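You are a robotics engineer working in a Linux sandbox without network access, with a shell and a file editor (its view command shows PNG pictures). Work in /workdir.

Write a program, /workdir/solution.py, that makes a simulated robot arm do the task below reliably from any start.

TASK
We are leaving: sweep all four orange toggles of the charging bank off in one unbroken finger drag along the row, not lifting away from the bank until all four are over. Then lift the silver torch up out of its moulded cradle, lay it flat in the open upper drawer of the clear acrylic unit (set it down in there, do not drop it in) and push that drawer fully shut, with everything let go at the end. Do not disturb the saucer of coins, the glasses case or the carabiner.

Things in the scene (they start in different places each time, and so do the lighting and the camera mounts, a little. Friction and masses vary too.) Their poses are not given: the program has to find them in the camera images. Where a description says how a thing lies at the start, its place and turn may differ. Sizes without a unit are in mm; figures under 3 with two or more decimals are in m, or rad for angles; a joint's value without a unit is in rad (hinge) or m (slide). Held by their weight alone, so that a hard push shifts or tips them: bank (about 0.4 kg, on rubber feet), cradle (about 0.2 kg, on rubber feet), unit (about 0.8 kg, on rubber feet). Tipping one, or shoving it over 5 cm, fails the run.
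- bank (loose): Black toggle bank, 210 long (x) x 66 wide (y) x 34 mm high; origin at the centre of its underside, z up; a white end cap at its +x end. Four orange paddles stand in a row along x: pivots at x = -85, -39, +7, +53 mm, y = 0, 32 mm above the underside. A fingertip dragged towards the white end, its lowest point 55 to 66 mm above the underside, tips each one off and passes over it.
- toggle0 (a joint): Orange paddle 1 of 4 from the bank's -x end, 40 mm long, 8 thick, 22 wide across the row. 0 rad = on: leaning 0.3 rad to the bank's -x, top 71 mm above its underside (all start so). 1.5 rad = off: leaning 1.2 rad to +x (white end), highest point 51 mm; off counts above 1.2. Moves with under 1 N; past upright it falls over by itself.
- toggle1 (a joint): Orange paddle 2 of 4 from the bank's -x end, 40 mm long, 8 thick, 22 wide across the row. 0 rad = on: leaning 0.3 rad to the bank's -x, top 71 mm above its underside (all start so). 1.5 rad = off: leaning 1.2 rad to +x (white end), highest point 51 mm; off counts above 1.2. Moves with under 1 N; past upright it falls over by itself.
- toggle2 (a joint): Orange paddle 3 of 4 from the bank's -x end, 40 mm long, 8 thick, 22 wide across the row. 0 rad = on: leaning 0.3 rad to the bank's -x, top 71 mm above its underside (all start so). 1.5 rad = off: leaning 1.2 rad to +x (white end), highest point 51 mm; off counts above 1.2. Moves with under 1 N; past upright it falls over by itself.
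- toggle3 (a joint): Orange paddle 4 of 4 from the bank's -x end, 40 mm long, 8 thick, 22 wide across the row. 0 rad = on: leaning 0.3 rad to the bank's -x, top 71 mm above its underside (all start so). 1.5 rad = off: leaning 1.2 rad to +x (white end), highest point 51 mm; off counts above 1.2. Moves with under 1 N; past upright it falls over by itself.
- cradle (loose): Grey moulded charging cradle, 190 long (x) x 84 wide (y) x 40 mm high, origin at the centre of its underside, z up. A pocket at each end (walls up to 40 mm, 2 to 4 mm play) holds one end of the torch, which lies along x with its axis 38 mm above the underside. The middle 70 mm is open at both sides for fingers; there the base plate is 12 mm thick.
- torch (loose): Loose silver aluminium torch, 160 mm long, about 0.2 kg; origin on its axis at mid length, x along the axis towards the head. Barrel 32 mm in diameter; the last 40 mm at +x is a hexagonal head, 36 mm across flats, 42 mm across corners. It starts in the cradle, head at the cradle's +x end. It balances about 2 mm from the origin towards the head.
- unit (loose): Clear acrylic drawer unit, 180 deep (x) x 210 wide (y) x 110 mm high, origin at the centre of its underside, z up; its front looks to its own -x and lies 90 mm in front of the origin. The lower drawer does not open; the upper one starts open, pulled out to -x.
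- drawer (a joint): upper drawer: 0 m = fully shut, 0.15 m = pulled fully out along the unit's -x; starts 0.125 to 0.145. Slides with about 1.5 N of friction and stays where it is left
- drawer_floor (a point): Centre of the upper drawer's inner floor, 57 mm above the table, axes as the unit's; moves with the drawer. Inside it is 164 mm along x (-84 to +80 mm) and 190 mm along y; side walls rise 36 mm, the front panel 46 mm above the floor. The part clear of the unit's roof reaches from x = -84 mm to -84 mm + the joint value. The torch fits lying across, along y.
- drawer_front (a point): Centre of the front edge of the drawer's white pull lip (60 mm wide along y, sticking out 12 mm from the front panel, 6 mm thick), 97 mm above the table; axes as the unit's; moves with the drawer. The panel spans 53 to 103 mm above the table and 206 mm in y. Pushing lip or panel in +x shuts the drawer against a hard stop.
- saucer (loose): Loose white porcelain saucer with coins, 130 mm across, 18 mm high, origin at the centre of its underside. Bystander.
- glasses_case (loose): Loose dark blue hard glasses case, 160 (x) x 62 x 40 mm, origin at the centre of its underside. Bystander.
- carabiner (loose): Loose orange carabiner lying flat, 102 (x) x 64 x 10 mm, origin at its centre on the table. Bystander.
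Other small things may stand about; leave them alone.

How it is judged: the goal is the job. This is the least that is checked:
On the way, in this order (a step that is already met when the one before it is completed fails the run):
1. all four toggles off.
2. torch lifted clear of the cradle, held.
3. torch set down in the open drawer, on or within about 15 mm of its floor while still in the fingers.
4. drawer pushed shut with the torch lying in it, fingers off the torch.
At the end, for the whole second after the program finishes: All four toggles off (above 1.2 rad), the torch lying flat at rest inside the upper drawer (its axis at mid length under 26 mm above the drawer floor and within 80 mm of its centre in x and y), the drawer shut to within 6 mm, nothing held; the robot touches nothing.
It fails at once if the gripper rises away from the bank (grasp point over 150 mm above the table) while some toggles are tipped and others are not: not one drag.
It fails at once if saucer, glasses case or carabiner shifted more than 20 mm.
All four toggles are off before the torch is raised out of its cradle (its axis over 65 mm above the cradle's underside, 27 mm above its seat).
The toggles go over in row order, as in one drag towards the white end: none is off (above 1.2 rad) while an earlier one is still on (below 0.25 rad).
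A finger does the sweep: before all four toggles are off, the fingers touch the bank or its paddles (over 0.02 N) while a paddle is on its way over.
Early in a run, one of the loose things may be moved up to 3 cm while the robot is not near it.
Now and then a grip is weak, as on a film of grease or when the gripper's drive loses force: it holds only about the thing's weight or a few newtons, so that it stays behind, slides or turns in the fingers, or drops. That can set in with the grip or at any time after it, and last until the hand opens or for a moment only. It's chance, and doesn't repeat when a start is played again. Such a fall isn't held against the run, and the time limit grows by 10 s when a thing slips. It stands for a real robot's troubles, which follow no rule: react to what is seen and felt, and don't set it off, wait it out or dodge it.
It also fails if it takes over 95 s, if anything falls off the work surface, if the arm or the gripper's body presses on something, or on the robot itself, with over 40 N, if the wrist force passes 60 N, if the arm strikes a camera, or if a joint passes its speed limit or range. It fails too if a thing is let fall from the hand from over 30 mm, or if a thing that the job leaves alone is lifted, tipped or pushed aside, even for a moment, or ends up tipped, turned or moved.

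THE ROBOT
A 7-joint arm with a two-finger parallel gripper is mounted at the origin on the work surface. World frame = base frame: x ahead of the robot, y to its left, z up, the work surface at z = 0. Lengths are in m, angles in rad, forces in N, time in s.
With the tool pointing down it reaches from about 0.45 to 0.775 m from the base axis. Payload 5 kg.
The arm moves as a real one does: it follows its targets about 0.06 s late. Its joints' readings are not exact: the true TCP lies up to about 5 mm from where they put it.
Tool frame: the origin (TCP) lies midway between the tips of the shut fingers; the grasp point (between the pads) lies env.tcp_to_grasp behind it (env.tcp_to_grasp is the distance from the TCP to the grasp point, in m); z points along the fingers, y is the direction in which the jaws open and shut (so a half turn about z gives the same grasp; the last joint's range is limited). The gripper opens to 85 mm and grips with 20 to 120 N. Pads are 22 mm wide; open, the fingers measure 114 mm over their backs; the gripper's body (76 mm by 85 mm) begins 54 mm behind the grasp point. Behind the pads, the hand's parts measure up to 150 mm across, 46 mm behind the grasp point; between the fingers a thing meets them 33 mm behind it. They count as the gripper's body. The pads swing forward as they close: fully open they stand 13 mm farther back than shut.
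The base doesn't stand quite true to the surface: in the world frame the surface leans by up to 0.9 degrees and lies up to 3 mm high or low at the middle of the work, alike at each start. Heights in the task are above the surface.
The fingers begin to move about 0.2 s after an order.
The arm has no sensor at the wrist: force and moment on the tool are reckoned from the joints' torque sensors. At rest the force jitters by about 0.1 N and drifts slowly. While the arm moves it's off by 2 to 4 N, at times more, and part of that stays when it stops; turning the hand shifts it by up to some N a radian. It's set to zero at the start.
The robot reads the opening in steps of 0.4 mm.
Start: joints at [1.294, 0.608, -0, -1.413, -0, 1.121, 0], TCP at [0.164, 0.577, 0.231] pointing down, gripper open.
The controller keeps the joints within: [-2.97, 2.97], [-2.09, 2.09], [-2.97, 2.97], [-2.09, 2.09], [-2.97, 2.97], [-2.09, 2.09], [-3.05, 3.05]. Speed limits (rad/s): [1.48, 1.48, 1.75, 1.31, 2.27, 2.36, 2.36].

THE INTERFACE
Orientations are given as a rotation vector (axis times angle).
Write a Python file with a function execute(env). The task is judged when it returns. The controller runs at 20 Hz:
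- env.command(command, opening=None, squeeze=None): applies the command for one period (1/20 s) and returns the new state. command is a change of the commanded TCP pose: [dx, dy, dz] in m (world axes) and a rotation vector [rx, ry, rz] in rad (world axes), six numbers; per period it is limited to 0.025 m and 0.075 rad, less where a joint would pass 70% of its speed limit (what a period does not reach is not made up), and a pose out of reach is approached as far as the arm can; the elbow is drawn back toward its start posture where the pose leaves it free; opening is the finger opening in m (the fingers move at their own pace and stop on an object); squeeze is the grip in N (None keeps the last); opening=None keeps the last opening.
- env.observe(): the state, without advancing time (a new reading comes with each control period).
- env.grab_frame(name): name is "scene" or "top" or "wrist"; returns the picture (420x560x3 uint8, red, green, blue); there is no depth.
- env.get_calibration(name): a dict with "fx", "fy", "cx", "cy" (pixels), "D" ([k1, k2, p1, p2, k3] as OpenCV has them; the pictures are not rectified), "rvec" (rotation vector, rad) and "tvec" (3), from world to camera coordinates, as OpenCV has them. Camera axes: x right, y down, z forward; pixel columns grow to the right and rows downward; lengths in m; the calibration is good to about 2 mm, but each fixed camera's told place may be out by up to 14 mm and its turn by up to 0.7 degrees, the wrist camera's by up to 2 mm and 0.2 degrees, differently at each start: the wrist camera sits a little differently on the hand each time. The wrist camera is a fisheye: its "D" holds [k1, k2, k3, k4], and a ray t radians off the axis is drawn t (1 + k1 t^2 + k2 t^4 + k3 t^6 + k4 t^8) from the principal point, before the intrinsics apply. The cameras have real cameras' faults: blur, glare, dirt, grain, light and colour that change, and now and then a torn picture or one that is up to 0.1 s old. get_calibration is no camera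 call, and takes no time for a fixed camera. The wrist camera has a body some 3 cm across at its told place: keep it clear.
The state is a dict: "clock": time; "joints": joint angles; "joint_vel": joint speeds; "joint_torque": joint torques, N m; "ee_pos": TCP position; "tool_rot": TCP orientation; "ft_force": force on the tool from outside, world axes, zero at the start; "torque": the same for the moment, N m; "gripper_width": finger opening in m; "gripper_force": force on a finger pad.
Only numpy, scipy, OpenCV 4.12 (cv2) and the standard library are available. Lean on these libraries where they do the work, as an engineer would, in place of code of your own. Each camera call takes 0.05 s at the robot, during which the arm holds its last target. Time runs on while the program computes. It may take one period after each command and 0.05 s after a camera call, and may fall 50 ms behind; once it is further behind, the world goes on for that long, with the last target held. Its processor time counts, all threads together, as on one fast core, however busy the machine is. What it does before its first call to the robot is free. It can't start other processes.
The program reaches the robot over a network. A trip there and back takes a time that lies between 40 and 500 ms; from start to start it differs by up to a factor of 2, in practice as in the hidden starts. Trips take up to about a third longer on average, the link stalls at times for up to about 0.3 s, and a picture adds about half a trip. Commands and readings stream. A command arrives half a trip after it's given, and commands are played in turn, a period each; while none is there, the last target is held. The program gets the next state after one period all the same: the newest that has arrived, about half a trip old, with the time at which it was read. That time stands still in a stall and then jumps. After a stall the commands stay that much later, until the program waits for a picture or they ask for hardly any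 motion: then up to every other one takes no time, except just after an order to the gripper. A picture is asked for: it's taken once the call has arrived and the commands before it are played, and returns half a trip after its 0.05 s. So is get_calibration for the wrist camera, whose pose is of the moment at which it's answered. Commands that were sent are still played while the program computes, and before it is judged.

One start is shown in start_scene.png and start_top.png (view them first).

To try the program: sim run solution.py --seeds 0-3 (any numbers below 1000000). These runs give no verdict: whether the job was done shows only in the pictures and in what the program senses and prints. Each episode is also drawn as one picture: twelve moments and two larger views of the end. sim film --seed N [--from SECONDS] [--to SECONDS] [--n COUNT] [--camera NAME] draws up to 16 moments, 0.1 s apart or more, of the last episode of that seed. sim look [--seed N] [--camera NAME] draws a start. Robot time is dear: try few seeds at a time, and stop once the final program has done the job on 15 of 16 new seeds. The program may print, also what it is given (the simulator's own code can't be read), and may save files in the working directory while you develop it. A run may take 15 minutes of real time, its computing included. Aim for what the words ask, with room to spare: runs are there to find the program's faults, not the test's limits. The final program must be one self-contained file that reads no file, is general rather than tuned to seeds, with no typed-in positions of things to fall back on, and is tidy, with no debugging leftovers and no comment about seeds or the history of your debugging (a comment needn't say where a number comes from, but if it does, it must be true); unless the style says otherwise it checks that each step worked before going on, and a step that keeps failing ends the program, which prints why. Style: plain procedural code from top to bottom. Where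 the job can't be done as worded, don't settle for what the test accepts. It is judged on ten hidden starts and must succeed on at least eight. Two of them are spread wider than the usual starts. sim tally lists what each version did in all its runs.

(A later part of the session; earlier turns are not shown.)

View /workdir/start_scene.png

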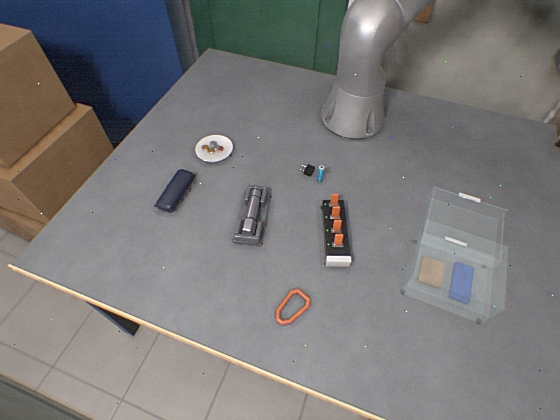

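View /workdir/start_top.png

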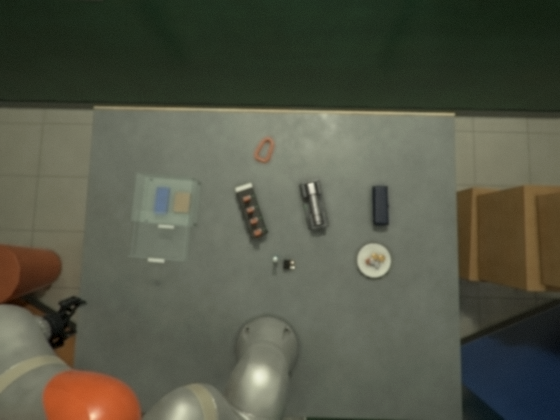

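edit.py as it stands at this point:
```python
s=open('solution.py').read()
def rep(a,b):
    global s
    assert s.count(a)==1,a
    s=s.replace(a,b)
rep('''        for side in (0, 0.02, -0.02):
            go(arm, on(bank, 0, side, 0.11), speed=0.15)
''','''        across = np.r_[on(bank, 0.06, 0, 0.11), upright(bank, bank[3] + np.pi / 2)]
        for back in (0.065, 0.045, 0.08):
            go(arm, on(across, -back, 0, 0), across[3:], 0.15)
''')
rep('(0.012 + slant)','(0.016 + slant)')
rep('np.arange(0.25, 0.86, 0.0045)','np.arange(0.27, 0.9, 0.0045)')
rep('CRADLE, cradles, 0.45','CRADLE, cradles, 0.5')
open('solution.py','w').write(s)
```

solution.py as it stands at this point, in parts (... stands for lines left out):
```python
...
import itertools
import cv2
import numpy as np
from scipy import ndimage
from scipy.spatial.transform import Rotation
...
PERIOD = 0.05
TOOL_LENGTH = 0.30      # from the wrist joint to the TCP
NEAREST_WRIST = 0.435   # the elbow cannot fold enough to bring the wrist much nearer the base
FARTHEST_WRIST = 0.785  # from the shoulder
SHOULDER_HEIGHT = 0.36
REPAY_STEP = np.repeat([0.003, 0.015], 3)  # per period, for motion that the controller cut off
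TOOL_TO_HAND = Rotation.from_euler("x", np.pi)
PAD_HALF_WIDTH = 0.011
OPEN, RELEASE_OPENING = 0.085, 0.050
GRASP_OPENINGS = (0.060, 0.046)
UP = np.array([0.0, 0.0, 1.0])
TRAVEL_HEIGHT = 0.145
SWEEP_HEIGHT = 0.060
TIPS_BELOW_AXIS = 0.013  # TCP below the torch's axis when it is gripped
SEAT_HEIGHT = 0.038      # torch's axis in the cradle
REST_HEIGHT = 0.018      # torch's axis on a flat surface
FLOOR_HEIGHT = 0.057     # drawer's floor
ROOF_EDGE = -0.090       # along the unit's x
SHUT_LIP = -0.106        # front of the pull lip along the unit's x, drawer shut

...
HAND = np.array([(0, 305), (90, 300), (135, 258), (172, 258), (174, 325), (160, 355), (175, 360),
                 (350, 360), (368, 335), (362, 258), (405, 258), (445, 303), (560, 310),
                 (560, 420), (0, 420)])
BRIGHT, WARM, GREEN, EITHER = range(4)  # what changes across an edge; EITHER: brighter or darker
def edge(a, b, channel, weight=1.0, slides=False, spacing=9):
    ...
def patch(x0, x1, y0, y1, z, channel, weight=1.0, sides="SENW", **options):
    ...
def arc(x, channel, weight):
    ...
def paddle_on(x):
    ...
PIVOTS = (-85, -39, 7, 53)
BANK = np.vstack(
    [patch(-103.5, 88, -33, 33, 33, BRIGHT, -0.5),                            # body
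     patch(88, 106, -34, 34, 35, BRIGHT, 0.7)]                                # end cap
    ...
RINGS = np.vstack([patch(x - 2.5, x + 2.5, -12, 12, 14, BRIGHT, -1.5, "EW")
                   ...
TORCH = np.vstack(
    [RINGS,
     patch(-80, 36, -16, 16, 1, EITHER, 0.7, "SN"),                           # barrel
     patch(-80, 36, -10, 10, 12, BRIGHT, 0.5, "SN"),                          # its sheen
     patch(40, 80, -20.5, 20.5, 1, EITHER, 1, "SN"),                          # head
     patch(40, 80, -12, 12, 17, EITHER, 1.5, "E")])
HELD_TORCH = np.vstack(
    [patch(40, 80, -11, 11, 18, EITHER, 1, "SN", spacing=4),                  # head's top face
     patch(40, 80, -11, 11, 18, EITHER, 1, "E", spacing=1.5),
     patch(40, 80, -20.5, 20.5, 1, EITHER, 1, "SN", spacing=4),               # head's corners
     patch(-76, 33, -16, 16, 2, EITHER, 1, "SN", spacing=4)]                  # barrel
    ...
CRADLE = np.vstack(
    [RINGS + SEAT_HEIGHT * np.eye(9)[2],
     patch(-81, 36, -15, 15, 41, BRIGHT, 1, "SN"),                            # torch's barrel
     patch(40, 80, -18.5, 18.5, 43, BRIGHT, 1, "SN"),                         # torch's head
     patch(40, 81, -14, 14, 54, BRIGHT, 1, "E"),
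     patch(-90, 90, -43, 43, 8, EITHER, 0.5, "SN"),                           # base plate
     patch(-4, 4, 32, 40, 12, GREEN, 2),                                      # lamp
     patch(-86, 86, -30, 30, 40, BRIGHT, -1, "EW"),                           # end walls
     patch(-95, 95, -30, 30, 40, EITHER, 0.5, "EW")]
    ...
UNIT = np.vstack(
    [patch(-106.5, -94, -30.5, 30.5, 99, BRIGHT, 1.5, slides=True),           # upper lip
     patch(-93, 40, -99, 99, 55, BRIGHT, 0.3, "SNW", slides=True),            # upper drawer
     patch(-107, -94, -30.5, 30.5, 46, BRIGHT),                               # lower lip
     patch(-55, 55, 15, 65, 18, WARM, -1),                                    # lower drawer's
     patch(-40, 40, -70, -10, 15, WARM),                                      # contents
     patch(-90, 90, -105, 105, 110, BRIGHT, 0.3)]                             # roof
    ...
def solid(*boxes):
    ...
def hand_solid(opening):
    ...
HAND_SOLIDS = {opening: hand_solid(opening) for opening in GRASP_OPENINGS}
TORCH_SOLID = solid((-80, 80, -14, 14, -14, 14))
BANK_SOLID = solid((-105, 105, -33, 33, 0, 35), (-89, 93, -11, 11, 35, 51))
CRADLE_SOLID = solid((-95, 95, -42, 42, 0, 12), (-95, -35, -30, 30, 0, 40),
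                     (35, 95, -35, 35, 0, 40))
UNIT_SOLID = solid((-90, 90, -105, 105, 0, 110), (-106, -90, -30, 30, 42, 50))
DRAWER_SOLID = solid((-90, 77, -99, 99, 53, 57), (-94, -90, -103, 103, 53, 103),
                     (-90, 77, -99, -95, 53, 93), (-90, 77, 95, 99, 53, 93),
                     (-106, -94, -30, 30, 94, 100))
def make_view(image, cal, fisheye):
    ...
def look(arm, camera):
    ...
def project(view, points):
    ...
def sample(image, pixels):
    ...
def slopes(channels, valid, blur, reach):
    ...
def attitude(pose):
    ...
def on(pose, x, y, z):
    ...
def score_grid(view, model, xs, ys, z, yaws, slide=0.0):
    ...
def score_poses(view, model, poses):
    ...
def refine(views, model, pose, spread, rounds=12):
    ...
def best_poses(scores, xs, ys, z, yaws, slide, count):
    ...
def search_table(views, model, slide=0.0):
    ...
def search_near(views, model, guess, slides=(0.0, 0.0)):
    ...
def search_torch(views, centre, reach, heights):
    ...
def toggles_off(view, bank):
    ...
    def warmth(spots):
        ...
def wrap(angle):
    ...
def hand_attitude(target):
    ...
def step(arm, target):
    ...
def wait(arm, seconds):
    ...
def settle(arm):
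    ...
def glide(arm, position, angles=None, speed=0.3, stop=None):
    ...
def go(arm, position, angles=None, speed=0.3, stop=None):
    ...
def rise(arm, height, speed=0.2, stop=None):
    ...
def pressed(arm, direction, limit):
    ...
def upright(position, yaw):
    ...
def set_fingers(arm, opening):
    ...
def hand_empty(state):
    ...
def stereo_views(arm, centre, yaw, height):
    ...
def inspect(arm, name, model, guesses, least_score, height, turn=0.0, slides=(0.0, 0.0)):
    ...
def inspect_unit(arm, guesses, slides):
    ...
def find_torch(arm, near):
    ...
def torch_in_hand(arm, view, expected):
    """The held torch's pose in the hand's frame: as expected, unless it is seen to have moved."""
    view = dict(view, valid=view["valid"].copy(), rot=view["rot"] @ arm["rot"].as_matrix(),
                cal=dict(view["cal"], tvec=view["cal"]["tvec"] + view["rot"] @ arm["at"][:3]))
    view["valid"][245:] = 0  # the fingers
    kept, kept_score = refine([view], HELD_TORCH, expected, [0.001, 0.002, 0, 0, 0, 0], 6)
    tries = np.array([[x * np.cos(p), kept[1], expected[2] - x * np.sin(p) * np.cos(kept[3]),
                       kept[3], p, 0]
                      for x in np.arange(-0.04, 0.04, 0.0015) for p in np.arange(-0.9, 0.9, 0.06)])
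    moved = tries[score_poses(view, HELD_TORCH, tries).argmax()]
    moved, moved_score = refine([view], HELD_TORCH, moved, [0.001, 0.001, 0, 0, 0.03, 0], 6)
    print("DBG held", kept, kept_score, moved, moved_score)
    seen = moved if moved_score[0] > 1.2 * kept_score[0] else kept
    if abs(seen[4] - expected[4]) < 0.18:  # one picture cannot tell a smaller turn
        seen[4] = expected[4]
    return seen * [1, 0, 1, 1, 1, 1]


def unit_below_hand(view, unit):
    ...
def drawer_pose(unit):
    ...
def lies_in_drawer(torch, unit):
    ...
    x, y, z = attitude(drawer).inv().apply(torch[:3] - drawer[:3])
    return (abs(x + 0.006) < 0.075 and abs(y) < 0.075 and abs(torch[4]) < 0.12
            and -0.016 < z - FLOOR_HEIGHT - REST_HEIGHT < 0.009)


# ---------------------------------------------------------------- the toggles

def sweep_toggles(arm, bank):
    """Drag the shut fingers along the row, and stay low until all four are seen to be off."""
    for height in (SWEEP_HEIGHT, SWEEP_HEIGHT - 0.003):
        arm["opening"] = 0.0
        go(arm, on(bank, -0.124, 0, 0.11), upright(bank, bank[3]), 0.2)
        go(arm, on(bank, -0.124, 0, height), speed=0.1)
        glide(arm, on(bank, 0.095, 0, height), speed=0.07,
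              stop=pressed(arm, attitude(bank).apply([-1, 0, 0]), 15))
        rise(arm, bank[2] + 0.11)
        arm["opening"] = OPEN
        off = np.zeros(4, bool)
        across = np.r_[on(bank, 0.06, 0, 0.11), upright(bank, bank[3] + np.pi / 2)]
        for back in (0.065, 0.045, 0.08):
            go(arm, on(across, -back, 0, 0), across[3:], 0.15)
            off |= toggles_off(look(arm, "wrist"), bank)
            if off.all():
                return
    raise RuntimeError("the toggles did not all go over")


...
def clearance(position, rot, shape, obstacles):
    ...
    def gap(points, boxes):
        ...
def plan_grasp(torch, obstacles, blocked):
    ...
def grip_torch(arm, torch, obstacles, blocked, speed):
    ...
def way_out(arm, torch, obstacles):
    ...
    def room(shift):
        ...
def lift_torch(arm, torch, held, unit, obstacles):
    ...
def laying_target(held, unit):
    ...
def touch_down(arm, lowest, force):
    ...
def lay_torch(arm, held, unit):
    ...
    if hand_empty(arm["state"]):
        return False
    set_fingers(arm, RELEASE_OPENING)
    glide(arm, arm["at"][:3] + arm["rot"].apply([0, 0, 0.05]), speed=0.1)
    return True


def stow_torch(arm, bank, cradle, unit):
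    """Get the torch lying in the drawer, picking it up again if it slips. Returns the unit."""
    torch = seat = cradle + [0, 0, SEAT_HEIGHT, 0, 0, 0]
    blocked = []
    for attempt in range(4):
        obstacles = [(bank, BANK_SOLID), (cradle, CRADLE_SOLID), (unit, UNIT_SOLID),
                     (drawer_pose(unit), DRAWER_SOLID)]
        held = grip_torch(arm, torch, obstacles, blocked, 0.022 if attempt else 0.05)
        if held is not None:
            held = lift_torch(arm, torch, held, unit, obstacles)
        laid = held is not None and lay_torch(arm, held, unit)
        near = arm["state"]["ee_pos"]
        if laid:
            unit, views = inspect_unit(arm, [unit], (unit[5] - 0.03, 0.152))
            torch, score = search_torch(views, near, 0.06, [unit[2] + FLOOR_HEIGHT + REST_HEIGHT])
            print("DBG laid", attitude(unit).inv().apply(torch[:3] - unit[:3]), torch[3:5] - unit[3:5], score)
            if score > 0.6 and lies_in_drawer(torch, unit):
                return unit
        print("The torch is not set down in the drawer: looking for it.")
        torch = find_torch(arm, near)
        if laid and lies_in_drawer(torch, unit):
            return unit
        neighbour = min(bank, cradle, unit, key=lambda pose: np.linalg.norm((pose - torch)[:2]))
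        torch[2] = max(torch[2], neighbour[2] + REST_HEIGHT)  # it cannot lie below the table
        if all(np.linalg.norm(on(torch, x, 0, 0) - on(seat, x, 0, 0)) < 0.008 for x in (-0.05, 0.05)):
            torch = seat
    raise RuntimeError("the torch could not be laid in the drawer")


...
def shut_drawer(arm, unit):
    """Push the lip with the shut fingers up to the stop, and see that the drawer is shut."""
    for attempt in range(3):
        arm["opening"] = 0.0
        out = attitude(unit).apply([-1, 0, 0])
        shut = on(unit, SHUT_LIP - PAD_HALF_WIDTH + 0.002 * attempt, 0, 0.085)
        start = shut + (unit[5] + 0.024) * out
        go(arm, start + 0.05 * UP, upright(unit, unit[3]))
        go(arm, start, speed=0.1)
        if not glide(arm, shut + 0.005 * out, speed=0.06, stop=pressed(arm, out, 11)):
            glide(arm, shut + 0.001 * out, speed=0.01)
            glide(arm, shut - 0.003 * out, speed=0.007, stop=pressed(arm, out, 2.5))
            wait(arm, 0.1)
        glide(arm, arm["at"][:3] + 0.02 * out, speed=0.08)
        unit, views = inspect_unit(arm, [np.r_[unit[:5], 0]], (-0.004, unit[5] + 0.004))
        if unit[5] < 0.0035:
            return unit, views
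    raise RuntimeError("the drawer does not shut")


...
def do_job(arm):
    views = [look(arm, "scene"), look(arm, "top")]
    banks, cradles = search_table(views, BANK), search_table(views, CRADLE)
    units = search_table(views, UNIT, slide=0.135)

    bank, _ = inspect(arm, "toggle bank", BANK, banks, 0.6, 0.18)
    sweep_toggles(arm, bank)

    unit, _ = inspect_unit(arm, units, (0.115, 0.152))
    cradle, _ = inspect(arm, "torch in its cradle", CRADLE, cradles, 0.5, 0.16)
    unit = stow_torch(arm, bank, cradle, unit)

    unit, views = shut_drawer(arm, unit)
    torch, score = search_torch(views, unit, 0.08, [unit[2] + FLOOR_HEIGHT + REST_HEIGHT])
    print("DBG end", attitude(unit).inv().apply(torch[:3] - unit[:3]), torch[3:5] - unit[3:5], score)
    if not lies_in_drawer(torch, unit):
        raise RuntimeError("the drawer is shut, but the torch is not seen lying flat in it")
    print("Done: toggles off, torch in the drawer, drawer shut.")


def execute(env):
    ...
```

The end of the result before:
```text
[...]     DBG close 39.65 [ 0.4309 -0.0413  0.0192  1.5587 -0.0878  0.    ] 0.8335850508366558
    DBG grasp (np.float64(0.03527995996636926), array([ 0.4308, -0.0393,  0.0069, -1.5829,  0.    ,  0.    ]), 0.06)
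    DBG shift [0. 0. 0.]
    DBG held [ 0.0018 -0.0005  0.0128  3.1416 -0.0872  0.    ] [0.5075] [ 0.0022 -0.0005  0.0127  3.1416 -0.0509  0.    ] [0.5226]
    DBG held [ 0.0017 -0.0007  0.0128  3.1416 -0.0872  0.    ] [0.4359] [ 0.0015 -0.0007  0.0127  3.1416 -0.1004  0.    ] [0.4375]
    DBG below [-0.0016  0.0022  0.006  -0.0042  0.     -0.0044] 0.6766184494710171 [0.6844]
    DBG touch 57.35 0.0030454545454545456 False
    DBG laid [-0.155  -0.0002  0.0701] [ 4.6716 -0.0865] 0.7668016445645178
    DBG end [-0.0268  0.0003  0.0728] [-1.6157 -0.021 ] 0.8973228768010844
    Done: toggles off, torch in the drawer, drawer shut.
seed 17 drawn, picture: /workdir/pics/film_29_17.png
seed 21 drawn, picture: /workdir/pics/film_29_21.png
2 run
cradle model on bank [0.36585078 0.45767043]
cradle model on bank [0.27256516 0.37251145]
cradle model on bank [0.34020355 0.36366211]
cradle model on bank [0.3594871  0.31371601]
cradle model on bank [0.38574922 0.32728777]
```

```bash
cd /workdir; python3 - <<'E'
import pickle,numpy as np
rec,log=pickle.load(open('data/rund21.pkl','rb'))
for c,o,s in log:
    if s['ft_force'][2]>11: print(round(s['clock'],2),s['ee_pos'].round(4),s['ft_force'].round(1),s['gripper_width'],s['gripper_force'])
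for a in range(13):
    rec,log=pickle.load(open(f'data/run{a}.pkl','rb'))
    F=np.array([s['ft_force'] for c,o,s in log if s['clock']<20 and s['ee_pos'][2]<.064 and abs(c[2])<1e-6]); F-=np.median(F,0); print(a,'sweep',abs(F).max(0).round(1))
E
sim film --seed 21 --from 8.5 --to 13 --n 12 --camera wrist
```

View /workdir/pics/film_29_21.png

```text
45.45 [ 0.431  -0.0393  0.0071] [-3.9 -1.3 19.8] 0.029925 66.87485218048096
45.5 [ 0.431  -0.0393  0.0071] [-3.9 -1.1 19.5] 0.029925 66.89195036888123
45.54 [ 0.431  -0.0393  0.0071] [-4.  -1.3 19.6] 0.029925 66.896413564682
45.6 [ 0.431  -0.0393  0.0071] [-4.1 -1.3 19.5] 0.029925 66.8972647190094
45.65 [ 0.431  -0.0393  0.0072] [-3.7 -1.1 17.5] 0.029925 67.0145308971405
0 sweep [1.8 1.4 1.5]
1 sweep [1.9 1.7 1.7]
2 sweep [2.  1.5 1.6]
3 sweep [2.1 1.4 1.4]
4 sweep [2.  1.9 1.3]
5 sweep [2.  1.6 2.2]
6 sweep [2.9 1.9 1.1]
7 sweep [1.4 1.4 1.5]
8 sweep [1.6 1.5 1.6]
9 sweep [2.4 1.7 1.6]
10 sweep [3.1 1.3 1.7]
11 sweep [1.6 1.4 1.8]
12 sweep [2.4 2.1 1.4]
picture: /workdir/pics/part_0_21.png
```

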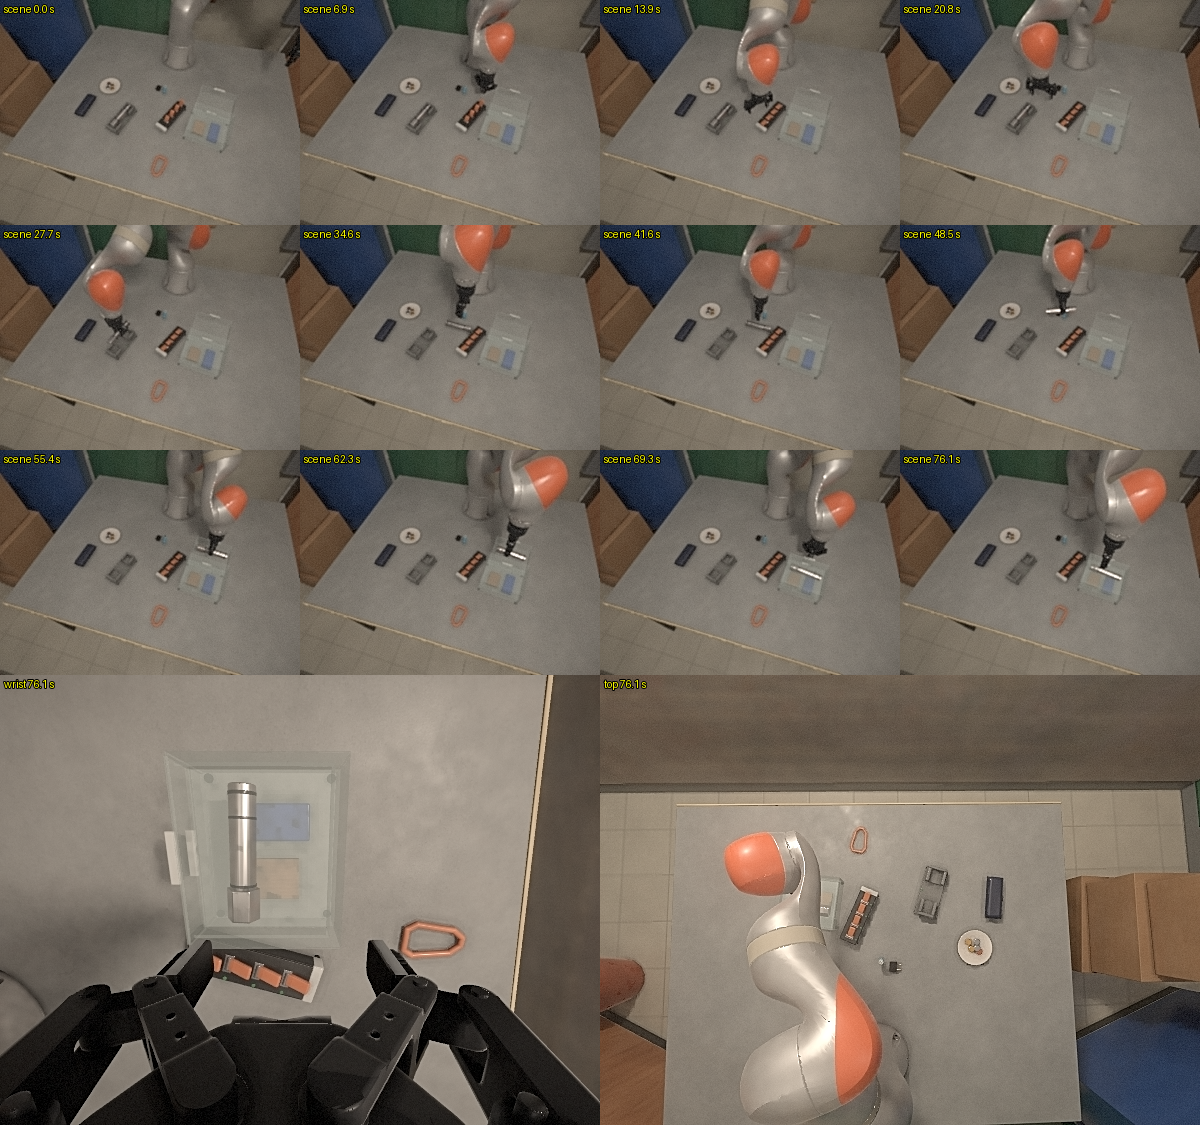

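```bash
cd /workdir; cat > edit.py <<'E'
s=open('solution.py').read()
def rep(a,b):
    global s
    assert s.count(a)==1,a
    s=s.replace(a,b)
rep('''        rise(arm, bank[2] + 0.11)
        arm["opening"] = OPEN
''','''        rise(arm, bank[2] + HOVER_HEIGHT)
''')
rep('on(bank, 0.06, 0, 0.11)','on(bank, 0.06, 0, HOVER_HEIGHT)')
rep('on(bank, -0.124, 0, 0.11)','on(bank, -0.124, 0, HOVER_HEIGHT)')
rep('''    for height in (SWEEP_HEIGHT, SWEEP_HEIGHT - 0.003):
        arm["opening"] = 0.0
''','''    arm["opening"] = 0.0
    for height in (SWEEP_HEIGHT, SWEEP_HEIGHT - 0.003):
''')
rep('''                return
    raise RuntimeError("the toggles''','''                return
        print("Still on after the drag: toggles", np.flatnonzero(~off))
    raise RuntimeError("the toggles''')
rep('SWEEP_HEIGHT = 0.060\n',"HOVER_HEIGHT = 0.124     # close over the bank, yet above the unit's roof\nSWEEP_HEIGHT = 0.060\n")
rep('''[[x * np.cos(p), kept[1], expected[2] - x * np.sin(p) * np.cos(kept[3]),
                       kept[3], p, 0]
                      for x in np.arange(-0.04, 0.04, 0.0015) for p in np.arange(-0.9, 0.9, 0.06)])''',
'''[[x * np.cos(p), y, TIPS_BELOW_AXIS - x * np.sin(p) * np.cos(kept[3]),
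                       kept[3], p, 0]
                      for x in expected[0] + np.arange(-0.03, 0.03, 0.0015)
                      for y in (-0.001, 0.001, 0.003) for p in np.arange(-0.9, 0.9, 0.06)])''')
rep('moved_score[0] > 1.2 * kept_score[0]','moved_score[0] > max(1.2 * kept_score[0], 0.34)')
rep('''    sweep_toggles(arm, bank)

''','''    sweep_toggles(arm, bank)
    print("All four toggles are off.")

''')
rep('''cradle, unit)

    unit, views''','''cradle, unit)
    print("The torch is set down in the drawer.")

    unit, views''')
rep('print("Done: toggles off, torch in the drawer, drawer shut.")','print(f"The drawer is shut (gap {1000 * unit[5]:.1f} mm) with the torch lying flat in it.")')
rep('''        if all(np.linalg.norm(on(torch, x, 0, 0) - on(seat, x, 0, 0)) < 0.008 for x in (-0.05, 0.05)):''','''        if all(np.linalg.norm(on(torch, x, 0, 0) - on(seat, x, 0, 0)) < 0.008
               for x in (-0.05, 0.05)):''')
open('debug_version.py','w').write(s)
open('solution.py','w').write(''.join(l for l in s.splitlines(True) if 'DBG' not in l))
E
python3 edit.py; python3 - <<'E'
from debug_version import *
import pickle
np.set_printoptions(precision=3,suppress=True,linewidth=170)
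for a in ('d19','d17','0','4'):
    rec,log=pickle.load(open(f'data/run{a}.pkl','rb'))
    for n,im,c,st in rec:
        if .026<st['gripper_width']<.034 and st['ee_pos'][2]>.08:
            torch_in_hand(dict(at=st['ee_pos'],rot=Rotation.from_rotvec(st['tool_rot'])*TOOL_TO_HAND),make_view(im,c,True),np.array([-.002,0,.013,0,0,0]))
E
sed -n '1,45p;/- moving/,$p' solution.py; awk 'length>100' solution.py
```

```text
DBG held [-0.004 -0.001  0.013  0.     0.     0.   ] [0.169] [-0.007  0.001  0.018  0.     0.608  0.   ] [0.484]
DBG held [-0.005  0.004  0.013  0.     0.     0.   ] [0.27] [-0.011  0.002  0.019  0.     0.446  0.   ] [0.574]
DBG held [-0.002  0.002  0.013  0.     0.     0.   ] [0.596] [-0.003  0.002  0.013  0.     0.071  0.   ] [0.566]
DBG held [-0.     0.002  0.013  0.     0.     0.   ] [0.579] [-0.002  0.003  0.013  0.     0.076  0.   ] [0.547]
DBG held [-0.     0.002  0.013  0.     0.     0.   ] [0.572] [-0.     0.002  0.013  0.     0.005  0.   ] [0.572]
DBG held [-0.002  0.001  0.013  0.     0.     0.   ] [0.472] [ 0.001  0.001  0.013  0.    -0.096  0.   ] [0.483]
DBG held [-0.001  0.001  0.013  0.     0.     0.   ] [0.457] [-0.002  0.001  0.013  0.     0.035  0.   ] [0.471]
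DBG held [-0.001  0.001  0.013  0.     0.     0.   ] [0.364] [-0.004  0.003  0.013  0.     0.117  0.   ] [0.58]
DBG held [-0.001  0.002  0.013  0.     0.     0.   ] [0.32] [-0.005  0.004  0.014  0.     0.179  0.   ] [0.363]
"""Sweep the toggles off, lay the torch in the upper drawer and push the drawer shut.

Things are found by matching edge models to the pictures: roughly with the fixed cameras,
then closely with the wrist camera just before they are handled.
A pose is [x, y, z, yaw, pitch, slide], where slide is how far the drawer stands open.
"""
import itertools

import cv2
import numpy as np
from scipy import ndimage
from scipy.spatial.transform import Rotation

cv2.setNumThreads(1)

PERIOD = 0.05
TOOL_LENGTH = 0.30      # from the wrist joint to the TCP
NEAREST_WRIST = 0.435   # the elbow cannot fold enough to bring the wrist much nearer the base
FARTHEST_WRIST = 0.785  # from the shoulder
SHOULDER_HEIGHT = 0.36
REPAY_STEP = np.repeat([0.003, 0.015], 3)  # per period, for motion that the controller cut off
TOOL_TO_HAND = Rotation.from_euler("x", np.pi)
PAD_HALF_WIDTH = 0.011
OPEN, RELEASE_OPENING = 0.085, 0.050
GRASP_OPENINGS = (0.060, 0.046)
UP = np.array([0.0, 0.0, 1.0])
TRAVEL_HEIGHT = 0.145
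HOVER_HEIGHT = 0.124     # close over the bank, yet above the unit's roof
SWEEP_HEIGHT = 0.060
TIPS_BELOW_AXIS = 0.013  # TCP below the torch's axis when it is gripped
SEAT_HEIGHT = 0.038      # torch's axis in the cradle
REST_HEIGHT = 0.018      # torch's axis on a flat surface
FLOOR_HEIGHT = 0.057     # drawer's floor
ROOF_EDGE = -0.090       # along the unit's x
SHUT_LIP = -0.106        # front of the pull lip along the unit's x, drawer shut

# Outline of the open hand in the wrist picture.
HAND = np.array([(0, 305), (90, 300), (135, 258), (172, 258), (174, 325), (160, 355), (175, 360),
                 (350, 360), (368, 335), (362, 258), (405, 258), (445, 303), (560, 310),
                 (560, 420), (0, 420)])


# ---------------------------------------------------------------- edge models (given in mm)

BRIGHT, WARM, GREEN, EITHER = range(4)  # what changes across an edge; EITHER: brighter or darker
# ---------------------------------------------------------------- moving

def wrap(angle):
    return (angle + np.pi) % (2 * np.pi) - np.pi


def hand_attitude(target):
    """Orientation (z up the fingers) for [x, y, z, yaw, pitch, roll], leaning if reach needs it."""
    x, y, z = target[:3]
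    radius = np.hypot(x, y)
    farthest = np.sqrt(FARTHEST_WRIST ** 2 - (z + TOOL_LENGTH - SHOULDER_HEIGHT) ** 2)
    lean = np.clip((np.clip(radius, NEAREST_WRIST, farthest) - radius) / TOOL_LENGTH, -0.5, 0.5)
    return (Rotation.from_rotvec(np.array([-y, x, 0]) * lean / radius)
            * Rotation.from_euler("ZYX", target[3:]))


def step(arm, target):
    """Command the TCP to [x, y, z, yaw, pitch, roll] for one period."""
    rot = hand_attitude(target)
    change = np.r_[target[:3] - arm["at"][:3], (rot * arm["rot"].inv()).as_rotvec()]
    repaid = np.clip(arm["owed"], -REPAY_STEP, REPAY_STEP)
    arm["state"] = arm["env"].command(change + repaid, arm["opening"], arm["squeeze"])
    arm["at"], arm["rot"], arm["owed"] = np.array(target), rot, arm["owed"] - repaid


def wait(arm, seconds):
    for _ in range(round(seconds / PERIOD)):
        step(arm, arm["at"])


def settle(arm):
    """Wait until fresh readings show the arm and the fingers at rest."""
    wait(arm, 0.1)
    calm = 0
    for _ in range(50):
        before = arm["state"]
        step(arm, arm["at"])
        now = arm["state"]
        if now["clock"] > before["clock"]:
            still = (np.linalg.norm(now["ee_pos"] - before["ee_pos"]) < 0.0004
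                     and abs(now["gripper_width"] - before["gripper_width"]) < 0.0005)
            calm = calm + 1 if still else 0
            if calm >= (2 if np.linalg.norm(now["ee_pos"] - arm["at"][:3]) < 0.002 else 8):
                return


def glide(arm, position, angles=None, speed=0.3, stop=None):
    """Move smoothly along a line. Returns True if stop(state) ended the move early."""
    start = arm["at"]
    span = np.r_[position, start[3:] if angles is None else angles] - start
    cruise = max(np.linalg.norm(span[:3]) / speed, np.linalg.norm(span[3:]) / 1.0, 0.1)
    ramp = np.hanning(4 + int(30 * speed))[1:-1]
    pace = np.convolve(np.ones(int(cruise / PERIOD) + 1), ramp)
    for share in np.cumsum(pace) / pace.sum():
        step(arm, start + share * span)
        if stop and stop(arm["state"]):
            return True
    return False


def go(arm, position, angles=None, speed=0.3, stop=None):
    """As glide, but in free space: come to rest and make up what the controller cut off."""
    if glide(arm, position, angles, speed, stop):
        return True
    for _ in range(4):
        settle(arm)
        reached = Rotation.from_rotvec(arm["state"]["tool_rot"]) * TOOL_TO_HAND
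        owed = np.r_[position - arm["state"]["ee_pos"], (arm["rot"] * reached.inv()).as_rotvec()]
        periods = np.abs(owed / REPAY_STEP).max()
        if periods < 0.25:
            return False
        arm["owed"] = owed
        wait(arm, PERIOD * np.ceil(periods))
    raise RuntimeError(f"the arm cannot reach {np.round(position, 3)}")


def rise(arm, height, speed=0.2, stop=None):
    if arm["at"][2] < height - 0.001:
        return glide(arm, [*arm["at"][:2], height], speed=speed, stop=stop)
    return False


def pressed(arm, direction, limit):
    """A stop condition: the force along the direction has grown by more than the limit."""
    start = arm["state"]["ft_force"]
    return lambda state: np.dot(state["ft_force"] - start, direction) > limit


def upright(position, yaw):
    """Angles of a downward hand: of two yaws half a turn apart, the easier for the last joint."""
    bearing = np.arctan2(position[1], position[0])
    return [bearing + wrap(2 * (yaw - bearing)) / 2, 0, 0]


def set_fingers(arm, opening):
    arm["opening"] = opening
    wait(arm, 0.35)
    settle(arm)


def hand_empty(state):
    return state["gripper_width"] < 0.024


# ---------------------------------------------------------------- looking closely

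def stereo_views(arm, centre, yaw, height):
    """Two wrist views, 8 cm apart, from above a point."""
    angles = upright(centre, yaw)
    frame = np.r_[centre[:2], 0, angles]
    stations = sorted((on(frame, -0.035, y, height) for y in (-0.04, 0.04)),
                      key=lambda p: np.linalg.norm(p - arm["at"][:3]))
    rise(arm, TRAVEL_HEIGHT)
    arm["opening"] = OPEN
    views = []
    for station in stations:
        go(arm, station, angles)
        views.append(look(arm, "wrist"))
    return views


def inspect(arm, name, model, guesses, least_score, height, turn=0.0, slides=(0.0, 0.0)):
    """Find a thing closely with the wrist camera, trying the rough poses in turn."""
    for guess in guesses:
        for attempt in range(2):
            views = stereo_views(arm, on(guess, -guess[5] / 2, 0, 0),
                                 guess[3] + turn - 0.3 * attempt, height + 0.02 * attempt)
            pose, scores = search_near(views, model, guess, slides)
            if scores.mean() > least_score and scores.min() > 0.55 * scores.max():
                return pose, views
            if scores.max() > least_score:
                guess = pose
    raise RuntimeError(f"the wrist camera cannot find the {name}")


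def inspect_unit(arm, guesses, slides):
    return inspect(arm, "drawer unit", UNIT, guesses, 0.45, 0.25, np.pi / 2, slides)


def find_torch(arm, near):
    """The pose of the torch after it has slipped from the hand near a point."""
    for attempt in range(3):
        views = stereo_views(arm, near, arm["at"][3] + 0.8 * bool(attempt), 0.27)
        torch, score = search_torch(views, near, 0.2, (0.02, 0.045, 0.07, 0.095, 0.125))
        if score > 0.5:
            views = stereo_views(arm, torch, torch[3], max(torch[2] + 0.13, 0.16))
            torch, score = search_torch(views, torch, 0.04, torch[2] + np.array([-0.015, 0, 0.015]))
            if score > 0.7:
                return torch
        # It may have rolled out of sight: ask the fixed camera that sees under the arm.
        near = search_table([look(arm, "scene")], TORCH)[attempt % 2]
    raise RuntimeError("the torch slipped from the hand and cannot be found")


def torch_in_hand(arm, view, expected):
    """The held torch's pose in the hand's frame: as expected, unless it is seen to have moved."""
    view = dict(view, valid=view["valid"].copy(), rot=view["rot"] @ arm["rot"].as_matrix(),
                cal=dict(view["cal"], tvec=view["cal"]["tvec"] + view["rot"] @ arm["at"][:3]))
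    view["valid"][245:] = 0  # the fingers
    kept, kept_score = refine([view], HELD_TORCH, expected, [0.001, 0.002, 0, 0, 0, 0], 6)
    tries = np.array([[x * np.cos(p), y, TIPS_BELOW_AXIS - x * np.sin(p) * np.cos(kept[3]),
                       kept[3], p, 0]
                      for x in expected[0] + np.arange(-0.03, 0.03, 0.0015)
                      for y in (-0.001, 0.001, 0.003) for p in np.arange(-0.9, 0.9, 0.06)])
    moved = tries[score_poses(view, HELD_TORCH, tries).argmax()]
    moved, moved_score = refine([view], HELD_TORCH, moved, [0.001, 0.001, 0, 0, 0.03, 0], 6)
    seen = moved if moved_score[0] > max(1.2 * kept_score[0], 0.34) else kept
    if abs(seen[4] - expected[4]) < 0.18:  # one picture cannot tell a smaller turn
        seen[4] = expected[4]
    return seen * [1, 0, 1, 1, 1, 1]


def unit_below_hand(view, unit):
    """The unit's pose, looking past the held torch: as before, unless it is seen to have moved."""
    view = dict(view, valid=view["valid"].copy())
    view["valid"][:, 200:335] = 0  # the torch
    view["valid"][285:] = 0        # the hand
    kept_score = refine([view], UNIT, unit, [0.0015, 0.0015, 0.001, 0.005, 0, 0.001], 6)[1][0]
    moved, scores = search_near([view], UNIT, unit, (unit[5] - 0.03, 0.152))
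    if scores[0] > max(1.06 * kept_score, 0.4):
        return np.r_[moved[:2], unit[2], moved[3:]]
    return unit


def drawer_pose(unit):
    return np.r_[on(unit, -unit[5], 0, 0), unit[3:]]


def lies_in_drawer(torch, unit):
    drawer = drawer_pose(unit)
    x, y, z = attitude(drawer).inv().apply(torch[:3] - drawer[:3])
    return (abs(x + 0.006) < 0.075 and abs(y) < 0.075 and abs(torch[4]) < 0.12
            and -0.016 < z - FLOOR_HEIGHT - REST_HEIGHT < 0.009)


# ---------------------------------------------------------------- the toggles

def sweep_toggles(arm, bank):
    """Drag the shut fingers along the row, and stay low until all four are seen to be off."""
    arm["opening"] = 0.0
    for height in (SWEEP_HEIGHT, SWEEP_HEIGHT - 0.003):
        go(arm, on(bank, -0.124, 0, HOVER_HEIGHT), upright(bank, bank[3]), 0.2)
        go(arm, on(bank, -0.124, 0, height), speed=0.1)
        glide(arm, on(bank, 0.095, 0, height), speed=0.07,
              stop=pressed(arm, attitude(bank).apply([-1, 0, 0]), 15))
        rise(arm, bank[2] + HOVER_HEIGHT)
        off = np.zeros(4, bool)
        across = np.r_[on(bank, 0.06, 0, HOVER_HEIGHT), upright(bank, bank[3] + np.pi / 2)]
        for back in (0.065, 0.045, 0.08):
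            go(arm, on(across, -back, 0, 0), across[3:], 0.15)
            off |= toggles_off(look(arm, "wrist"), bank)
            if off.all():
                return
        print("Still on after the drag: toggles", np.flatnonzero(~off))
    raise RuntimeError("the toggles did not all go over")


# ---------------------------------------------------------------- the torch

def clearance(position, rot, shape, obstacles):
    """The least gap between a placed solid and the (pose, solid) obstacles; negative if none."""
    def gap(points, boxes):
        p = points.T[None]
        return np.maximum(boxes[..., :1] - p, p - boxes[..., 1:]).max(1).min()

    gaps = []
    for pose, (boxes, points) in obstacles:
        frame = attitude(pose).as_matrix()
        turn, offset = frame.T @ rot.as_matrix(), (position - pose[:3]) @ frame
        gaps += gap(shape[1] @ turn.T + offset, boxes), gap((points - offset) @ turn, shape[0])
    return min(gaps)


def plan_grasp(torch, obstacles, blocked):
    """The plainest grasp with room, away from the blocked spots: (target, opening)."""
    yaw = upright(torch, torch[3])[0]
    slope = np.clip(torch[4] * np.cos(yaw - torch[3]), -0.45, 0.45) * (abs(torch[4]) > 0.1)
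    choices = itertools.product((0, -0.012, 0.012, 0.022, -0.03, -0.05, -0.072, 0.055, 0.07),
                                (0, -0.3, 0.3, -0.6, 0.6), (0, -0.2, 0.2, -0.33, 0.33, -0.46, 0.46),
                                GRASP_OPENINGS)
    best = (0.0005, None, None)
    for shift, pitch, roll, opening in sorted(choices, key=lambda c: np.abs(c) @ [25, 2, 2, -20]):
        target = np.r_[on(torch, 0.002 + shift, 0, 0), yaw, slope + pitch, roll]
        target[:3] -= hand_attitude(target).apply([0, 0, TIPS_BELOW_AXIS - 0.012 * abs(roll)])
        rot = hand_attitude(target)
        lowest = target[2] + rot.apply(HAND_SOLIDS[opening][1])[:, 2].min()
        if (lowest < torch[2] - REST_HEIGHT - 0.001 or (shift > 0.03 and opening < 0.055)
                or any(np.linalg.norm(target[:3] - spot) < 0.02 for spot in blocked)):
            continue
        room = clearance(target[:3], rot, HAND_SOLIDS[opening], obstacles)
        if room > best[0]:
            best = room, target, opening
        if room > 0.005:
            break
    if best[1] is None:
        raise RuntimeError("there is no room for the fingers round the torch")
    return best[1:]


def grip_torch(arm, torch, obstacles, blocked, speed):
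    """Close the fingers on the torch. Returns its pose in the hand's frame, or None."""
    target, arm["opening"] = plan_grasp(torch, obstacles, blocked)
    arm["squeeze"] = 70
    back = hand_attitude(target).apply(UP)
    above = target[:3] + max(0.125 - target[2], 0.06) * back
    go(arm, above, target[3:], 0.2)
    obstacle = pressed(arm, back, 7)
    if (glide(arm, target[:3] + 0.045 * back, speed=2 * speed, stop=obstacle)
            or glide(arm, target[:3], speed=speed, stop=obstacle)):
        glide(arm, arm["state"]["ee_pos"] + 0.002 * back, speed=0.05)
    if np.linalg.norm(arm["at"][:3] - target[:3]) > 0.008:
        print("The fingers met something beside the torch.")
        blocked.append(target[:3])
    else:
        set_fingers(arm, 0.0)
        if not hand_empty(arm["state"]) and arm["state"]["gripper_width"] < 0.043:
            position = arm["rot"].inv().apply(torch[:3] - arm["at"][:3])
            x, _, z = (arm["rot"].inv() * attitude(torch)).apply([1, 0, 0])
            return np.r_[position, np.pi * (x < 0), -np.arcsin(z), 0]
        print("The fingers missed the torch.")
        set_fingers(arm, RELEASE_OPENING)
    glide(arm, above, speed=0.1)
    return None


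def way_out(arm, torch, obstacles):
    """The shortest level shift after which the gripped torch can go straight up, or None."""
    def room(shift):
        return min(clearance(torch[:3] + shift, attitude(torch), TORCH_SOLID, obstacles),
                   clearance(arm["at"][:3] + shift, arm["rot"], HAND_SOLIDS[GRASP_OPENINGS[1]],
                             obstacles))

    ways = Rotation.from_euler("z", np.arange(0, 360, 30), degrees=True).apply([1, 0, 0])
    for shift in [np.zeros(3)] + [d * way for d in (0.02, 0.04, 0.07, 0.11) for way in ways]:
        if (all(room(shift + z * UP) > 0.006 for z in (0.05, 0.075, 0.1))
                and all(room(k * shift) > min(room(0), 0) - 0.002 for k in (0.3, 0.6, 1))):
            return shift
    return None


def lift_torch(arm, torch, held, unit, obstacles):
    """Lift the torch above everything. Returns its pose in the hand, or None if it slipped out."""
    shift = way_out(arm, torch, obstacles)
    if shift is None:
        set_fingers(arm, GRASP_OPENINGS[1])
        raise RuntimeError("the torch is trapped under the drawer")
    if shift.any():
        glide(arm, arm["at"][:3] + shift + 0.005 * UP, speed=0.05)
    if go(arm, arm["at"][:3] + 0.08 * UP, speed=0.1, stop=hand_empty):
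        return None
    held = torch_in_hand(arm, look(arm, "wrist"), held)
    droop = 0.08 * abs(np.sin(held[4])) + 0.08 * abs(np.sin(arm["at"][4]))
    rise(arm, unit[2] + 0.135 + droop, 0.1, hand_empty)
    return None if hand_empty(arm["state"]) else held


def laying_target(held, unit):
    """The hand's target that lays the held torch across the middle of the drawer's clear part."""
    spot = on(unit, ROOF_EDGE - unit[5] / 2, 0, FLOOR_HEIGHT + REST_HEIGHT)
    target = np.r_[spot, upright(spot, unit[3] + np.pi / 2)]
    target[4] = np.clip(-held[4] * np.cos(held[3]), -0.45, 0.45)
    target[:3] -= hand_attitude(target).apply(held[:3])
    return target


def touch_down(arm, lowest, force):
    """Lower the hand slowly until, at rest, something pushes it up with the given force."""
    borne = pressed(arm, UP, force)
    while glide(arm, lowest, speed=0.007, stop=lambda state: borne(state) or hand_empty(state)):
        settle(arm)
        if borne(arm["state"]) or hand_empty(arm["state"]) or arm["at"][2] < lowest[2] + 1e-4:
            return


def lay_torch(arm, held, unit):
    """Carry the torch to the drawer and set it down. Returns whether it was held to the end."""
    target = laying_target(held, unit)
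    above = np.r_[target[:2], arm["at"][2]]
    away = arm["at"][:3] - above
    lined_up = above + away * min(1, 0.23 / np.linalg.norm(away))  # cross the drawer's wall end on
    if (glide(arm, lined_up, target[3:], 0.2, hand_empty)
            or go(arm, above, speed=0.2, stop=hand_empty)):
        return False
    view = look(arm, "wrist")
    held = torch_in_hand(arm, view, held)
    target = laying_target(held, unit_below_hand(view, unit))
    slant = 0.08 * abs((hand_attitude(target) * attitude(held)).apply([1, 0, 0])[2])
    glide(arm, np.r_[target[:2], arm["at"][2]], target[3:], 0.1)
    obstacle = pressed(arm, UP, 6)
    stopped = glide(arm, target[:3] + (0.016 + slant) * UP, speed=0.06,
                    stop=lambda state: obstacle(state) or hand_empty(state))
    settle(arm)
    if stopped and not hand_empty(arm["state"]):
        go(arm, arm["at"][:3] + 0.015 * UP, speed=0.05)
    touch_down(arm, target[:3] - 0.003 * UP, 2.3)
    if arm["at"][2] > target[2] + 0.01 and not hand_empty(arm["state"]):
        arm["squeeze"] = 20  # one end touched first: ease the grip and let the torch swivel flat
        wait(arm, 0.3)
        touch_down(arm, target[:3] - 0.003 * UP, 3)
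    if hand_empty(arm["state"]):
        return False
    set_fingers(arm, RELEASE_OPENING)
    glide(arm, arm["at"][:3] + arm["rot"].apply([0, 0, 0.05]), speed=0.1)
    return True


def stow_torch(arm, bank, cradle, unit):
    """Get the torch lying in the drawer, picking it up again if it slips. Returns the unit."""
    torch = seat = cradle + [0, 0, SEAT_HEIGHT, 0, 0, 0]
    blocked = []
    for attempt in range(4):
        obstacles = [(bank, BANK_SOLID), (cradle, CRADLE_SOLID), (unit, UNIT_SOLID),
                     (drawer_pose(unit), DRAWER_SOLID)]
        held = grip_torch(arm, torch, obstacles, blocked, 0.022 if attempt else 0.05)
        if held is not None:
            held = lift_torch(arm, torch, held, unit, obstacles)
        laid = held is not None and lay_torch(arm, held, unit)
        near = arm["state"]["ee_pos"]
        if laid:
            unit, views = inspect_unit(arm, [unit], (unit[5] - 0.03, 0.152))
            torch, score = search_torch(views, near, 0.06, [unit[2] + FLOOR_HEIGHT + REST_HEIGHT])
            if score > 0.6 and lies_in_drawer(torch, unit):
                return unit
        print("The torch is not set down in the drawer: looking for it.")
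        torch = find_torch(arm, near)
        if laid and lies_in_drawer(torch, unit):
            return unit
        neighbour = min(bank, cradle, unit, key=lambda pose: np.linalg.norm((pose - torch)[:2]))
        torch[2] = max(torch[2], neighbour[2] + REST_HEIGHT)  # it cannot lie below the table
        if all(np.linalg.norm(on(torch, x, 0, 0) - on(seat, x, 0, 0)) < 0.008
               for x in (-0.05, 0.05)):
            torch = seat
    raise RuntimeError("the torch could not be laid in the drawer")


# ---------------------------------------------------------------- the drawer

def shut_drawer(arm, unit):
    """Push the lip with the shut fingers up to the stop, and see that the drawer is shut."""
    for attempt in range(3):
        arm["opening"] = 0.0
        out = attitude(unit).apply([-1, 0, 0])
        shut = on(unit, SHUT_LIP - PAD_HALF_WIDTH + 0.002 * attempt, 0, 0.085)
        start = shut + (unit[5] + 0.024) * out
        go(arm, start + 0.05 * UP, upright(unit, unit[3]))
        go(arm, start, speed=0.1)
        if not glide(arm, shut + 0.005 * out, speed=0.06, stop=pressed(arm, out, 11)):
            glide(arm, shut + 0.001 * out, speed=0.01)
            glide(arm, shut - 0.003 * out, speed=0.007, stop=pressed(arm, out, 2.5))
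            wait(arm, 0.1)
        glide(arm, arm["at"][:3] + 0.02 * out, speed=0.08)
        unit, views = inspect_unit(arm, [np.r_[unit[:5], 0]], (-0.004, unit[5] + 0.004))
        if unit[5] < 0.0035:
            return unit, views
    raise RuntimeError("the drawer does not shut")


# ---------------------------------------------------------------- the job

def do_job(arm):
    views = [look(arm, "scene"), look(arm, "top")]
    banks, cradles = search_table(views, BANK), search_table(views, CRADLE)
    units = search_table(views, UNIT, slide=0.135)

    bank, _ = inspect(arm, "toggle bank", BANK, banks, 0.6, 0.18)
    sweep_toggles(arm, bank)
    print("All four toggles are off.")

    unit, _ = inspect_unit(arm, units, (0.115, 0.152))
    cradle, _ = inspect(arm, "torch in its cradle", CRADLE, cradles, 0.5, 0.16)
    unit = stow_torch(arm, bank, cradle, unit)
    print("The torch is set down in the drawer.")

    unit, views = shut_drawer(arm, unit)
    torch, score = search_torch(views, unit, 0.08, [unit[2] + FLOOR_HEIGHT + REST_HEIGHT])
    if not lies_in_drawer(torch, unit):
        raise RuntimeError("the drawer is shut, but the torch is not seen lying flat in it")
    print(f"The drawer is shut (gap {1000 * unit[5]:.1f} mm) with the torch lying flat in it.")


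def execute(env):
    state = env.observe()
    rot = Rotation.from_rotvec(state["tool_rot"]) * TOOL_TO_HAND
    arm = {"env": env, "state": state, "at": np.r_[state["ee_pos"], rot.as_euler("ZYX")],
           "rot": rot, "owed": np.zeros(6), "opening": OPEN, "squeeze": 40}
    try:
        do_job(arm)
    except RuntimeError as reason:
        print("Stopped:", reason)
```

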